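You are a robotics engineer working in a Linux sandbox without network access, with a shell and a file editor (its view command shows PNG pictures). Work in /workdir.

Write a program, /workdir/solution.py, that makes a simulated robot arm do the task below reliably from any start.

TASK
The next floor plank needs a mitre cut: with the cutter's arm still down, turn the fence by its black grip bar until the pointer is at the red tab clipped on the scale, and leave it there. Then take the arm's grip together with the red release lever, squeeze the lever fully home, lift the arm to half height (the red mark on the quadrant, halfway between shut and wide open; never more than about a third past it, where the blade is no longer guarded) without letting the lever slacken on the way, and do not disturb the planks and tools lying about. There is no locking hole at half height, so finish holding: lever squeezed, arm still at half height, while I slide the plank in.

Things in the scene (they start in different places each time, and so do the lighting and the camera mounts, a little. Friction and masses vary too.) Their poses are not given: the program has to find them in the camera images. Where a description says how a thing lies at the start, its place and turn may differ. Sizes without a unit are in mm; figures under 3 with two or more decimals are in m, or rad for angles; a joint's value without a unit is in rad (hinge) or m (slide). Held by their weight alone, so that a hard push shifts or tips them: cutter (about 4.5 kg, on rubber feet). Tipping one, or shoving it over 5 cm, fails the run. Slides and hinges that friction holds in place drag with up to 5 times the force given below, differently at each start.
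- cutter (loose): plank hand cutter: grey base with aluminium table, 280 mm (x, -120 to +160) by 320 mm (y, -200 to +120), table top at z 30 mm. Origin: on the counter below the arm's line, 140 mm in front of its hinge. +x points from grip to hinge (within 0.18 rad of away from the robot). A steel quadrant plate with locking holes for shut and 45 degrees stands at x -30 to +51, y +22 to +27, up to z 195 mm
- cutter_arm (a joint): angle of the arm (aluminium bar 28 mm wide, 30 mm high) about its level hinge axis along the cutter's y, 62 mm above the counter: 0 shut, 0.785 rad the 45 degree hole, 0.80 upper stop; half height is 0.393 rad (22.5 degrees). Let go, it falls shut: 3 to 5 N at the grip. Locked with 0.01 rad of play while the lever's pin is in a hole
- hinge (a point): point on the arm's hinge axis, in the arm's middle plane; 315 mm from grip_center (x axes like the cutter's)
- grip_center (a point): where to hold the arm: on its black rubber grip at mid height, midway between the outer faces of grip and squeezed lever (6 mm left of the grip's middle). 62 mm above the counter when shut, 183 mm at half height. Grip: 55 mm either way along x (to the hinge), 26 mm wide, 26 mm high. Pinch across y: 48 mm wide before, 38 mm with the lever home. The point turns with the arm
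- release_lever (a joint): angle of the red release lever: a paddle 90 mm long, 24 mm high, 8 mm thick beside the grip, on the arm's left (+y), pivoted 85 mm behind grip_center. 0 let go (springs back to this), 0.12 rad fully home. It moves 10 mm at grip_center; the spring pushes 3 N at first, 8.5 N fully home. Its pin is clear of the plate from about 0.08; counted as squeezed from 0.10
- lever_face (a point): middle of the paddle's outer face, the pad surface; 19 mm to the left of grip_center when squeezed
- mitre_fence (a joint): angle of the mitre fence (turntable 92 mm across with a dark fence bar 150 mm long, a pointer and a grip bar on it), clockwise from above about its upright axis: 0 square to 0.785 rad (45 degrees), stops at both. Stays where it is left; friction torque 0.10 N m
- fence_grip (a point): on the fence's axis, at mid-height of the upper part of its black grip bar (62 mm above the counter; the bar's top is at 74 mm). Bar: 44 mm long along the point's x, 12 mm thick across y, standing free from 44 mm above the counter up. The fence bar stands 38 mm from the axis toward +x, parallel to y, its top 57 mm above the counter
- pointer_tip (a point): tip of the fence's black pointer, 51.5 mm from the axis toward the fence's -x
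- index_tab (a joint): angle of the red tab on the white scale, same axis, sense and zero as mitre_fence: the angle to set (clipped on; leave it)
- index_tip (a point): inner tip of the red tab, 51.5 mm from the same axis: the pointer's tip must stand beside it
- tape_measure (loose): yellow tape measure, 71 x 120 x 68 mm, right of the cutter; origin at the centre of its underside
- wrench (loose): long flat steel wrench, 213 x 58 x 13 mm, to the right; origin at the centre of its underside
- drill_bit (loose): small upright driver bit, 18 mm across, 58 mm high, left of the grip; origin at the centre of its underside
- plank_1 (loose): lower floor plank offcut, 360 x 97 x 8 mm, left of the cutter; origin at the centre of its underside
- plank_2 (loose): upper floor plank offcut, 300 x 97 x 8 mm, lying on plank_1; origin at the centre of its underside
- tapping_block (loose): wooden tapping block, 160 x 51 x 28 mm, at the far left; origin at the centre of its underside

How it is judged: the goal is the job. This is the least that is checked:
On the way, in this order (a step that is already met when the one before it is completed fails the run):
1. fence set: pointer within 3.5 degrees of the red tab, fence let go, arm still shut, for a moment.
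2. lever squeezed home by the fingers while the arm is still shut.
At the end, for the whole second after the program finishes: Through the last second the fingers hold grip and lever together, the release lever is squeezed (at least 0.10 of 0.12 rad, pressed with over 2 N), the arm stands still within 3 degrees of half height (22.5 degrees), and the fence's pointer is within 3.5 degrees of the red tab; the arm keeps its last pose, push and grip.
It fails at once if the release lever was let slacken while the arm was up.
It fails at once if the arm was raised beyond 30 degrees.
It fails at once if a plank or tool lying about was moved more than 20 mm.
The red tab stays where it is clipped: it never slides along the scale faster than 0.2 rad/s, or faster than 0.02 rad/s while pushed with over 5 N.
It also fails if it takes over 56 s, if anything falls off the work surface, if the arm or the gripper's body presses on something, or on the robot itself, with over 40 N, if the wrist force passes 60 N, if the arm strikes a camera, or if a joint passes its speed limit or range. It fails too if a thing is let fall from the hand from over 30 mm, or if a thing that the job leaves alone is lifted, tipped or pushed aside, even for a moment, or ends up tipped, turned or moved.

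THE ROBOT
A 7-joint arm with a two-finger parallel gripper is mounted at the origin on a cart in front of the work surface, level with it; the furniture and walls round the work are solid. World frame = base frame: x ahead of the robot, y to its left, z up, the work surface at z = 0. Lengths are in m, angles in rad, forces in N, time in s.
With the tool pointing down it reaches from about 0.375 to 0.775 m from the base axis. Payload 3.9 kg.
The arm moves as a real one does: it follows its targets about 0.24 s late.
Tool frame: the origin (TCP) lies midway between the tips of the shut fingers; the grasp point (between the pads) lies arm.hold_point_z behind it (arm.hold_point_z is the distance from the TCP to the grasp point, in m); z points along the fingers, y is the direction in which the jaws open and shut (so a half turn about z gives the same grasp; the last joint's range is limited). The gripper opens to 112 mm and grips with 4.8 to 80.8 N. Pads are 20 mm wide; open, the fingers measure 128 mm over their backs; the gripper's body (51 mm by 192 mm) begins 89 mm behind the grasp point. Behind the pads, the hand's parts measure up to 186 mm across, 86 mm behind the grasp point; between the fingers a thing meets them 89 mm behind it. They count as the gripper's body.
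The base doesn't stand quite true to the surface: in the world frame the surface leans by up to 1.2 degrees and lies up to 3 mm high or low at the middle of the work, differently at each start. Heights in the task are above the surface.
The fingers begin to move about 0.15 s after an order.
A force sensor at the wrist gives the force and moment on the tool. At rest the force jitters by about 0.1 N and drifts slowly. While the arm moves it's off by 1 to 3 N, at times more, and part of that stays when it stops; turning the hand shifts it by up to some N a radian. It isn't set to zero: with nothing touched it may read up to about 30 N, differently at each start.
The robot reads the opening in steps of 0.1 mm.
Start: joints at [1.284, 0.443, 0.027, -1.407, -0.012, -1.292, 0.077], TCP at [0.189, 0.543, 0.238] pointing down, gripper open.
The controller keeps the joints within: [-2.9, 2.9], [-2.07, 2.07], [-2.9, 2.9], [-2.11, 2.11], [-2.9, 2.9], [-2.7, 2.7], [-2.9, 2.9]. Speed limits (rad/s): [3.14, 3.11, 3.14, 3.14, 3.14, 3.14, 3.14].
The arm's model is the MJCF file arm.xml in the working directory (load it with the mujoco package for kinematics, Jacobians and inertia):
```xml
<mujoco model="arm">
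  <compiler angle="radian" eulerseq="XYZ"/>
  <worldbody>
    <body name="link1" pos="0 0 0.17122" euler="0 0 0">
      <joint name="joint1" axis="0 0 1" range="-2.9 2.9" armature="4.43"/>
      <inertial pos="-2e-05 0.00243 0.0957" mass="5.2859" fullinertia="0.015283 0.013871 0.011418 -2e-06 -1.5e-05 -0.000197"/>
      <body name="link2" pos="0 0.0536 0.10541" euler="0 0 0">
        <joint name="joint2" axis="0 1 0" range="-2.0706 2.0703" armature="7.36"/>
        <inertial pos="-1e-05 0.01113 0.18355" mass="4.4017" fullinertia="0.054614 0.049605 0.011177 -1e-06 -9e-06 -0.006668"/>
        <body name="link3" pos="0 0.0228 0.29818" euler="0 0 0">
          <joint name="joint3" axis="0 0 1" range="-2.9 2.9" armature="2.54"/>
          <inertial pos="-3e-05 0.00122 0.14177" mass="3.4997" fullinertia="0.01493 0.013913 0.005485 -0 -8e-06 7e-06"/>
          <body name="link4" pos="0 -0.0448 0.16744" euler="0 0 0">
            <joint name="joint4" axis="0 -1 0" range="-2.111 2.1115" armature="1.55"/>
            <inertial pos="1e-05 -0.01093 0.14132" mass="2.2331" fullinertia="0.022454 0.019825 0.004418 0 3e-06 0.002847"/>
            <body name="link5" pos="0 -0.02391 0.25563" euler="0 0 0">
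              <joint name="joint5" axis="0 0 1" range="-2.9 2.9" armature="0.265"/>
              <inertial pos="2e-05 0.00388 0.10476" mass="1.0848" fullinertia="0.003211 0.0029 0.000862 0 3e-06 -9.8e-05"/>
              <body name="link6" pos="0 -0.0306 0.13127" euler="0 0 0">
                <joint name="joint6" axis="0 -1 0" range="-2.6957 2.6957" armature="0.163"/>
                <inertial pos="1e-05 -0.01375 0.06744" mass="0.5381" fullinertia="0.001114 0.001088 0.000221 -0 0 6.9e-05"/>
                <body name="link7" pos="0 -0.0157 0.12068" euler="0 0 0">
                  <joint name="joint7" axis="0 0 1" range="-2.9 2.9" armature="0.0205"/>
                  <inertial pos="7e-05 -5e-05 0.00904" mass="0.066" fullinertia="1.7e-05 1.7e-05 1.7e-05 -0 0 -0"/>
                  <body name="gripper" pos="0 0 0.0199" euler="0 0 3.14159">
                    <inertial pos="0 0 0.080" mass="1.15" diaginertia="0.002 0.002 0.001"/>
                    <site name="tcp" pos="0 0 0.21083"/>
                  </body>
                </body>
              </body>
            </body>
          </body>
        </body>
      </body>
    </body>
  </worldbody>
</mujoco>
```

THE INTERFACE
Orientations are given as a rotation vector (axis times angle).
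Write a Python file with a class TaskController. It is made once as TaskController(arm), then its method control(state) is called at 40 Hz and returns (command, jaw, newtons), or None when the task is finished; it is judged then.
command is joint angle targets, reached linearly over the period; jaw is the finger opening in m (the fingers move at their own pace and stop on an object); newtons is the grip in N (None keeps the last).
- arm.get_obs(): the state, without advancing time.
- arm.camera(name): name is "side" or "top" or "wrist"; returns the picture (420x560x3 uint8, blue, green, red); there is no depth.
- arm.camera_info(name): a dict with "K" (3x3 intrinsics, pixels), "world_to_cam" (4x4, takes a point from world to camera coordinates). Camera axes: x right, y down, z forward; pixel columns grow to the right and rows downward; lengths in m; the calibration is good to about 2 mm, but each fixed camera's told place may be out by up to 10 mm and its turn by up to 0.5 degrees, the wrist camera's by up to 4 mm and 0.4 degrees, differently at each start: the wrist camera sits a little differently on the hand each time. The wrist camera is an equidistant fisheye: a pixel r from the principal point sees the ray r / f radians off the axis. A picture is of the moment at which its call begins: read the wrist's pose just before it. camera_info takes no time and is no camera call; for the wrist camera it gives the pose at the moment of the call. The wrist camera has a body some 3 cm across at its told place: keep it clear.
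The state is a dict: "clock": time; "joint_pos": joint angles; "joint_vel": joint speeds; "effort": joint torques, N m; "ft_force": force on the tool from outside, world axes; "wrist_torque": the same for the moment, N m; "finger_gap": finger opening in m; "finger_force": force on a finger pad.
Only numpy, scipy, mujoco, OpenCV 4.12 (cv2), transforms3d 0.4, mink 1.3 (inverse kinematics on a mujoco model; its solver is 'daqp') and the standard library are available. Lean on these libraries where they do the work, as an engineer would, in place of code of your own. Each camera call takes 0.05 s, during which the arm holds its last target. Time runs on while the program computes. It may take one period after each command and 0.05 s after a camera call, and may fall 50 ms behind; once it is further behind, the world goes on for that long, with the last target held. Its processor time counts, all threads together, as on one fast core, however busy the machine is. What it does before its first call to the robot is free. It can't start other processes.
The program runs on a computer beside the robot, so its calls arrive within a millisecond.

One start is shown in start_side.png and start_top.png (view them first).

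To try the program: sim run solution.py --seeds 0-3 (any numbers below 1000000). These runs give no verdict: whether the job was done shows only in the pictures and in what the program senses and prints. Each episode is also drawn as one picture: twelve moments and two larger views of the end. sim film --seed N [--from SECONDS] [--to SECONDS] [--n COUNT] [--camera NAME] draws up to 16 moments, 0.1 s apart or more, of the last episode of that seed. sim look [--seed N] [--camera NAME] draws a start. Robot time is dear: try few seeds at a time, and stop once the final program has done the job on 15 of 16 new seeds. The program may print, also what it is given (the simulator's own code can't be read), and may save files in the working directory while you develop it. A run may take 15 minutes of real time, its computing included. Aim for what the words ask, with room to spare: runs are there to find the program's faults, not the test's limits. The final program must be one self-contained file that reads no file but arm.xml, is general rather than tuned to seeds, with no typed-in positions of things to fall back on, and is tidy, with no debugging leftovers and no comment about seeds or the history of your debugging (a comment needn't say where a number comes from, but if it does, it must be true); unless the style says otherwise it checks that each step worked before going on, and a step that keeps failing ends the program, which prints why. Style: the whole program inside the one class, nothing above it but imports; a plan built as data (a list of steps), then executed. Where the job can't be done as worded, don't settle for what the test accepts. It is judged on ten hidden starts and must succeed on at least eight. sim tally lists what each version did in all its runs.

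View /workdir/start_side.png

View /workdir/start_top.png

```bash
cd /workdir; ls -la; cat arm.xml | head -5; sim --help; nproc
```

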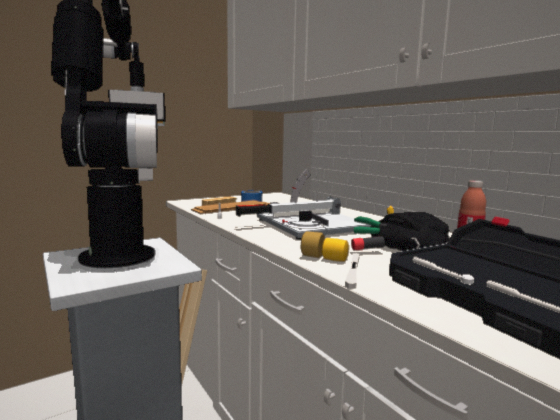

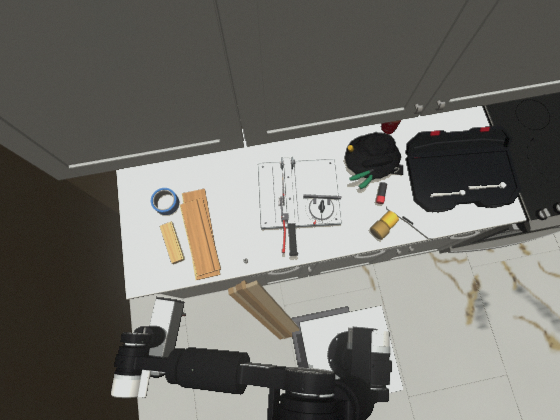

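```text
total 704
drwxr-xr-x  3 agent agent   4096 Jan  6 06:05 .
drwxr-xr-x 23 root  root    4096 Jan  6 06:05 ..
-rw-r--r--  1 agent agent   2406 Jan  1  1970 arm.xml
drwxr-xr-x  2 agent agent   4096 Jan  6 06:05 pics
-rw-r--r--  1 agent agent 370279 Jan  1  1970 start_side.png
-rw-r--r--  1 agent agent 329259 Jan  1  1970 start_top.png
<mujoco model="arm">
  <compiler angle="radian" eulerseq="XYZ"/>
  <worldbody>
    <body name="link1" pos="0 0 0.17122" euler="0 0 0">
      <joint name="joint1" axis="0 0 1" range="-2.9 2.9" armature="4.43"/>
usage: sim [-h] {run,look,film,tally} ...

positional arguments:
  {run,look,film,tally}

options:
  -h, --help            show this help message and exit
4
```

```bash
cd /workdir; sim run --help; sim look --help; sim film --help; sim tally; ls pics; sim look --seed 1 --camera top;  sim look --seed 1 --camera wrist; python -c "import cv2, mink, mujoco; print(mujoco.__version__)"
```

```text
usage: sim run [-h] [--seeds SEEDS] [--film] program

positional arguments:
  program

options:
  -h, --help     show this help message and exit
  --seeds SEEDS
  --film
usage: sim look [-h] [--seed SEED] [--camera CAMERA]

options:
  -h, --help       show this help message and exit
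  --seed SEED
  --camera CAMERA
usage: sim film [-h] [--seed SEED] [--from START] [--to STOP] [--n N]
                [--camera CAMERA]

options:
  -h, --help       show this help message and exit
  --seed SEED
  --from START
  --to STOP
  --n N
  --camera CAMERA
no runs yet
picture: /workdir/pics/look_1.png
picture: /workdir/pics/look_2.png
3.10.0
```

View /workdir/pics/look_1.png

View /workdir/pics/look_2.png

```bash
cd /workdir; python -c "
import cv2
i=cv2.imread('start_top.png');print(i.shape)
cv2.imwrite('pics/z.png',cv2.resize(i[140:280,230:370],None,fx=7,fy=7,interpolation=cv2.INTER_CUBIC))
i=cv2.imread('start_side.png')
cv2.imwrite('pics/z2.png',cv2.resize(i[160:260,210:380],None,fx=6,fy=6,interpolation=cv2.INTER_CUBIC))"
```

View /workdir/pics/z.png

View /workdir/pics/z2.png

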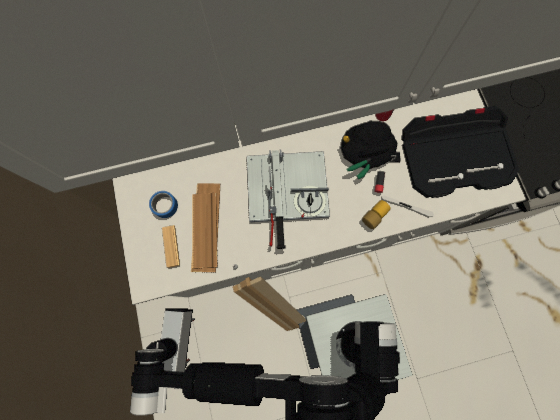

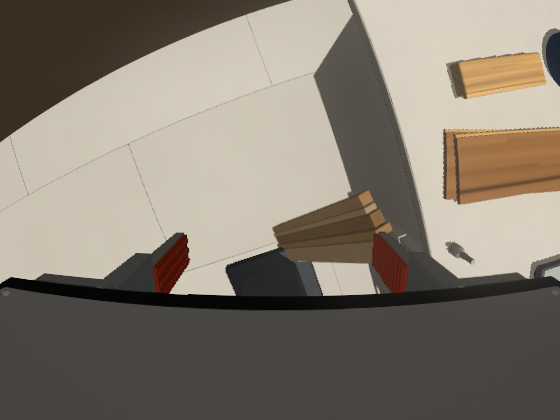

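```text
(420, 560, 3)
```

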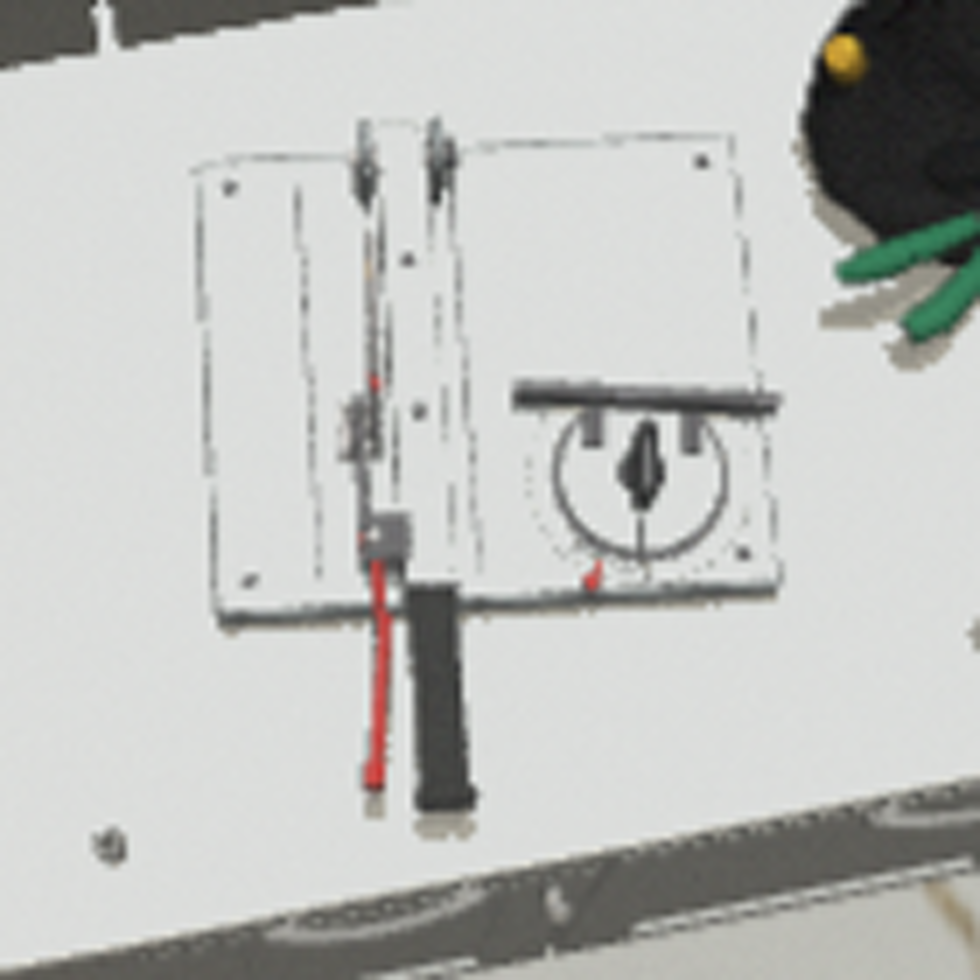

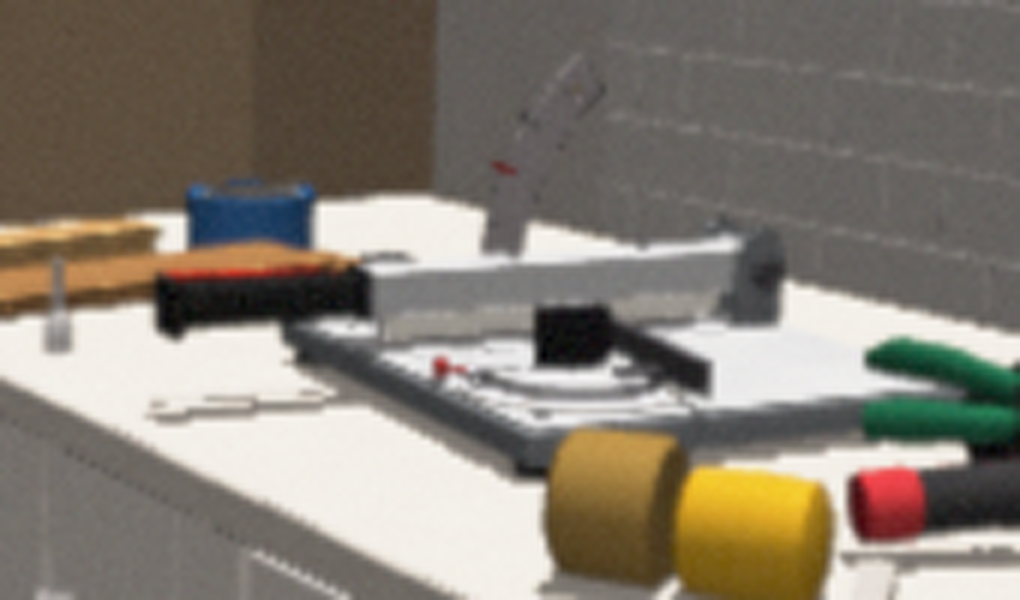

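```bash
cd /workdir; mkdir -p dev data; cat > dev/p0.py <<'E'
import numpy as np, pickle, os, time
class TaskController:
    def __init__(s, arm):
        s.arm=arm
        np.set_printoptions(precision=4,suppress=True)
        d={}
        for n in ('top','side','wrist'):
            d[n]=(arm.camera(n),arm.camera_info(n)); print(n,d[n][1], np.linalg.inv(d[n][1]['world_to_cam']))
        d['obs']=arm.get_obs(); print(d['obs'],arm.hold_point_z, [a for a in dir(arm) if a[0]!='_'])
        pickle.dump(d,open('/workdir/data/s_%d.pkl'%(time.time()*1000),'wb'))
    def control(s,st): return None
E
sim run dev/p0.py --seeds 0-3; ls data
```

```text
seed 0: ran (1.45 s)
  peaks (forces smoothed over 0.04 s; joint_speed as a share of its limit): {'wrist_N': 0.15, 'joint_speed': 0.0}
  printed:
    top {'K': array([[374.3999,   0.    , 283.645 ],
           [  0.    , 374.3999, 208.6656],
           [  0.    ,   0.    ,   1.    ]]), 'world_to_cam': array([[-0.1923, -0.9813, -0.0092,  0.2697],
           [-0.946 ,  0.1878, -0.2643,  0.5448],
           [ 0.261 , -0.0421, -0.9644,  1.3771],
           [ 0.    ,  0.    ,  0.    ,  1.    ]])} [[-0.1923 -0.946   0.261   0.2077]
     [-0.9813  0.1878 -0.0421  0.2204]
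     [-0.0092 -0.2643 -0.9644  1.4745]
     [ 0.      0.      0.      1.    ]]
    side {'K': array([[373.9828,   0.    , 281.3097],
           [  0.    , 373.9828, 207.3085],
           [  0.    ,   0.    ,   1.    ]]), 'world_to_cam': array([[ 0.8255, -0.5635, -0.033 , -0.3937],
           [-0.1158, -0.112 , -0.9869,  0.149 ],
           [ 0.5524,  0.8185, -0.1577,  0.9174],
           [ 0.    ,  0.    ,  0.    ,  1.    ]])} [[ 0.8255 -0.1158  0.5524 -0.1645]
     [-0.5635 -0.112   0.8185 -0.9561]
     [-0.033  -0.9869 -0.1577  0.2787]
     [ 0.      0.      0.      1.    ]]
    wrist {'K': array([[337.4496,   0.    , 281.6987],
           [  0.    , 337.4496, 205.8968],
           [  0.    ,   0.    ,   1.    ]]), 'world_to_cam': array([[ 0.9442, -0.3294, -0.0007,  0.0028],
           [-0.3212, -0.9211,  0.2202,  0.5324],
           [-0.0732, -0.2077, -0.9755,  0.5602],
           [ 0.    ,  0.    ,  0.    ,  1.    ]])} [[ 0.9442 -0.3212 -0.0732  0.2093]
     [-0.3294 -0.9211 -0.2077  0.6076]
     [-0.0007  0.2202 -0.9755  0.4292]
     [ 0.      0.      0.      1.    ]]
    {'clock': 0.15, 'joint_pos': array([ 1.2839,  0.4435,  0.0275, -1.408 , -0.0121, -1.2916,  0.077 ]), 'joint_vel': array([-0.0017,  0.0005, -0.0011,  0.0002, -0.    , -0.0017, -0.0015]), 'effort': array([ -0.0649, -33.1756,  -1.567 ,  18.4605,  -0.7101,  -0.042 ,
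             0.0024]), 'ft_force': array([  7.0024,  13.8743, -23.1645]), 'wrist_torque': array([ 0.3571, -0.4179, -0.1507]), 'finger_force': 0.0, 'finger_gap': 0.112118} 0.0115 ['Unreachable', 'camera', 'camera_info', 'get_obs', 'hold_point_z']
seed 1: ran (1.45 s)
  peaks (forces smoothed over 0.04 s; joint_speed as a share of its limit): {'wrist_N': 0.15, 'joint_speed': 0.0}
  printed:
    top {'K': array([[374.3999,   0.    , 283.645 ],
           [  0.    , 374.3999, 208.6656],
           [  0.    ,   0.    ,   1.    ]]), 'world_to_cam': array([[-0.2567, -0.9665, -0.0048,  0.2867],
           [-0.94  ,  0.2508, -0.2312,  0.4948],
           [ 0.2246, -0.0548, -0.9729,  1.3908],
           [ 0.    ,  0.    ,  0.    ,  1.    ]])} [[-0.2567 -0.94    0.2246  0.2263]
     [-0.9665  0.2508 -0.0548  0.2292]
     [-0.0048 -0.2312 -0.9729  1.4689]
     [ 0.      0.      0.      1.    ]]
    side {'K': array([[373.9828,   0.    , 281.3097],
           [  0.    , 373.9828, 207.3085],
           [  0.    ,   0.    ,   1.    ]]), 'world_to_cam': array([[ 0.8287, -0.5591, -0.0244, -0.4047],
           [-0.137 , -0.1603, -0.9775,  0.1461],
           [ 0.5426,  0.8134, -0.2094,  0.916 ],
           [ 0.    ,  0.    ,  0.    ,  1.    ]])} [[ 0.8287 -0.137   0.5426 -0.1417]
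     [-0.5591 -0.1603  0.8134 -0.948 ]
     [-0.0244 -0.9775 -0.2094  0.3247]
     [ 0.      0.      0.      1.    ]]
    wrist {'K': array([[337.4496,   0.    , 281.6987],
           [  0.    , 337.4496, 205.8968],
           [  0.    ,   0.    ,   1.    ]]), 'world_to_cam': array([[ 0.9442, -0.3294, -0.0007,  0.0028],
           [-0.3211, -0.9211,  0.2202,  0.5324],
           [-0.0732, -0.2077, -0.9755,  0.5602],
           [ 0.    ,  0.    ,  0.    ,  1.    ]])} [[ 0.9442 -0.3211 -0.0732  0.2093]
     [-0.3294 -0.9211 -0.2077  0.6076]
     [-0.0007  0.2202 -0.9755  0.4292]
     [ 0.      0.      0.      1.    ]]
    {'clock': 0.15, 'joint_pos': array([ 1.2839,  0.4435,  0.0275, -1.408 , -0.0121, -1.2916,  0.077 ]), 'joint_vel': array([ 0.0006, -0.0028, -0.0007,  0.0002,  0.0017,  0.0006,  0.0008]), 'effort': array([ -0.5556, -41.9021,  -1.7054,  18.5766,  -0.7612,   0.0236,
             0.0075]), 'ft_force': array([  2.2178, -12.9283,  -5.948 ]), 'wrist_torque': array([-0.1541,  0.0454, -0.164 ]), 'finger_force': 0.0, 'finger_gap': 0.112118} 0.0115 ['Unreachable', 'camera', 'camera_info', 'get_obs', 'hold_point_z']
seed 2: ran (1.45 s)
  peaks (forces smoothed over 0.04 s; joint_speed as a share of its limit): {'wrist_N': 0.15, 'joint_speed': 0.0}
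  printed:
    top {'K': array([[374.3999,   0.    , 283.645 ],
           [  0.    , 374.3999, 208.6656],
           [  0.    ,   0.    ,   1.    ]]), 'world_to_cam': array([[-0.2151, -0.9763, -0.0251,  0.2704],
           [-0.9408,  0.214 , -0.2628,  0.5262],
           [ 0.2619, -0.0329, -0.9645,  1.4   ],
           [ 0.    ,  0.    ,  0.    ,  1.    ]])} [[-0.2151 -0.9408  0.2619  0.1866]
     [-0.9763  0.214  -0.0329  0.1974]
     [-0.0251 -0.2628 -0.9645  1.4954]
     [ 0.      0.      0.      1.    ]]
    side {'K': array([[373.9828,   0.    , 281.3097],
           [  0.    , 373.9828, 207.3085],
           [  0.    ,   0.    ,   1.    ]]), 'world_to_cam': array([[ 0.8352, -0.5495, -0.0234, -0.3996],
           [-0.1016, -0.1123, -0.9885,  0.1641],
           [ 0.5406,  0.8279, -0.1496,  0.9106],
           [ 0.    ,  0.    ,  0.    ,  1.    ]])} [[ 0.8352 -0.1016  0.5406 -0.1418]
     [-0.5495 -0.1123  0.8279 -0.955 ]
     [-0.0234 -0.9885 -0.1496  0.2891]
     [ 0.      0.      0.      1.    ]]
    wrist {'K': array([[337.4496,   0.    , 281.6987],
           [  0.    , 337.4496, 205.8968],
           [  0.    ,   0.    ,   1.    ]]), 'world_to_cam': array([[ 0.9442, -0.3294, -0.0007,  0.0028],
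           [-0.3212, -0.9211,  0.2202,  0.5324],
           [-0.0732, -0.2077, -0.9755,  0.5602],
           [ 0.    ,  0.    ,  0.    ,  1.    ]])} [[ 0.9442 -0.3212 -0.0732  0.2093]
     [-0.3294 -0.9211 -0.2077  0.6076]
     [-0.0007  0.2202 -0.9755  0.4292]
     [ 0.      0.      0.      1.    ]]
    {'clock': 0.15, 'joint_pos': array([ 1.2839,  0.4435,  0.0275, -1.408 , -0.0121, -1.2916,  0.077 ]), 'joint_vel': array([-0.0031,  0.0023,  0.0011,  0.0011, -0.0021,  0.0007, -0.0035]), 'effort': array([  0.0549, -33.3057,  -1.5425,  18.4312,  -0.7223,  -0.0374,
            -0.0035]), 'ft_force': array([ -0.6034,  -5.0626, -19.6899]), 'wrist_torque': array([ 0.1745,  0.2684, -0.0859]), 'finger_force': 0.0, 'finger_gap': 0.112118} 0.0115 ['Unreachable', 'camera', 'camera_info', 'get_obs', 'hold_point_z']
seed 3: ran (1.45 s)
  peaks (forces smoothed over 0.04 s; joint_speed as a share of its limit): {'wrist_N': 0.16, 'joint_speed': 0.0}
  printed:
    top {'K': array([[374.3999,   0.    , 283.645 ],
           [  0.    , 374.3999, 208.6656],
           [  0.    ,   0.    ,   1.    ]]), 'world_to_cam': array([[-0.1876, -0.9822, -0.0063,  0.2483],
           [-0.9456,  0.1823, -0.2694,  0.5283],
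           [ 0.2658, -0.0445, -0.963 ,  1.3884],
           [ 0.    ,  0.    ,  0.    ,  1.    ]])} [[-0.1876 -0.9456  0.2658  0.1771]
     [-0.9822  0.1823 -0.0445  0.2094]
     [-0.0063 -0.2694 -0.963   1.4809]
     [ 0.      0.      0.      1.    ]]
    side {'K': array([[373.9828,   0.    , 281.3097],
           [  0.    , 373.9828, 207.3085],
           [  0.    ,   0.    ,   1.    ]]), 'world_to_cam': array([[ 0.8309, -0.5546,  0.0461, -0.3996],
           [-0.0577, -0.1683, -0.9841,  0.1067],
           [ 0.5535,  0.815 , -0.1718,  0.9198],
           [ 0.    ,  0.    ,  0.    ,  1.    ]])} [[ 0.8309 -0.0577  0.5535 -0.1709]
     [-0.5546 -0.1683  0.815  -0.9532]
     [ 0.0461 -0.9841 -0.1718  0.2814]
     [ 0.      0.      0.      1.    ]]
    wrist {'K': array([[337.4496,   0.    , 281.6987],
           [  0.    , 337.4496, 205.8968],
           [  0.    ,   0.    ,   1.    ]]), 'world_to_cam': array([[ 0.9442, -0.3294, -0.0007,  0.0028],
           [-0.3212, -0.9211,  0.2202,  0.5324],
           [-0.0732, -0.2077, -0.9755,  0.5602],
           [ 0.    ,  0.    ,  0.    ,  1.    ]])} [[ 0.9442 -0.3212 -0.0732  0.2093]
     [-0.3294 -0.9211 -0.2077  0.6076]
     [-0.0007  0.2202 -0.9755  0.4292]
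     [ 0.      0.      0.      1.    ]]
    {'clock': 0.15, 'joint_pos': array([ 1.2839,  0.4435,  0.0275, -1.408 , -0.0121, -1.2916,  0.077 ]), 'joint_vel': array([-0.0015, -0.0002,  0.0008,  0.0012,  0.0018,  0.0015,  0.0009]), 'effort': array([  0.6286, -33.1981,  -1.2666,  18.4574,  -0.6601,  -0.0474,
            -0.012 ]), 'ft_force': array([ 6.4746, -0.1925,  0.26  ]), 'wrist_torque': array([-0.0049, -0.0782, -0.0522]), 'finger_force': 0.0, 'finger_gap': 0.112118} 0.0115 ['Unreachable', 'camera', 'camera_info', 'get_obs', 'hold_point_z']
4 run
s_1799215621505.pkl
s_1799215623434.pkl
s_1799215623886.pkl
s_1799215626380.pkl
```

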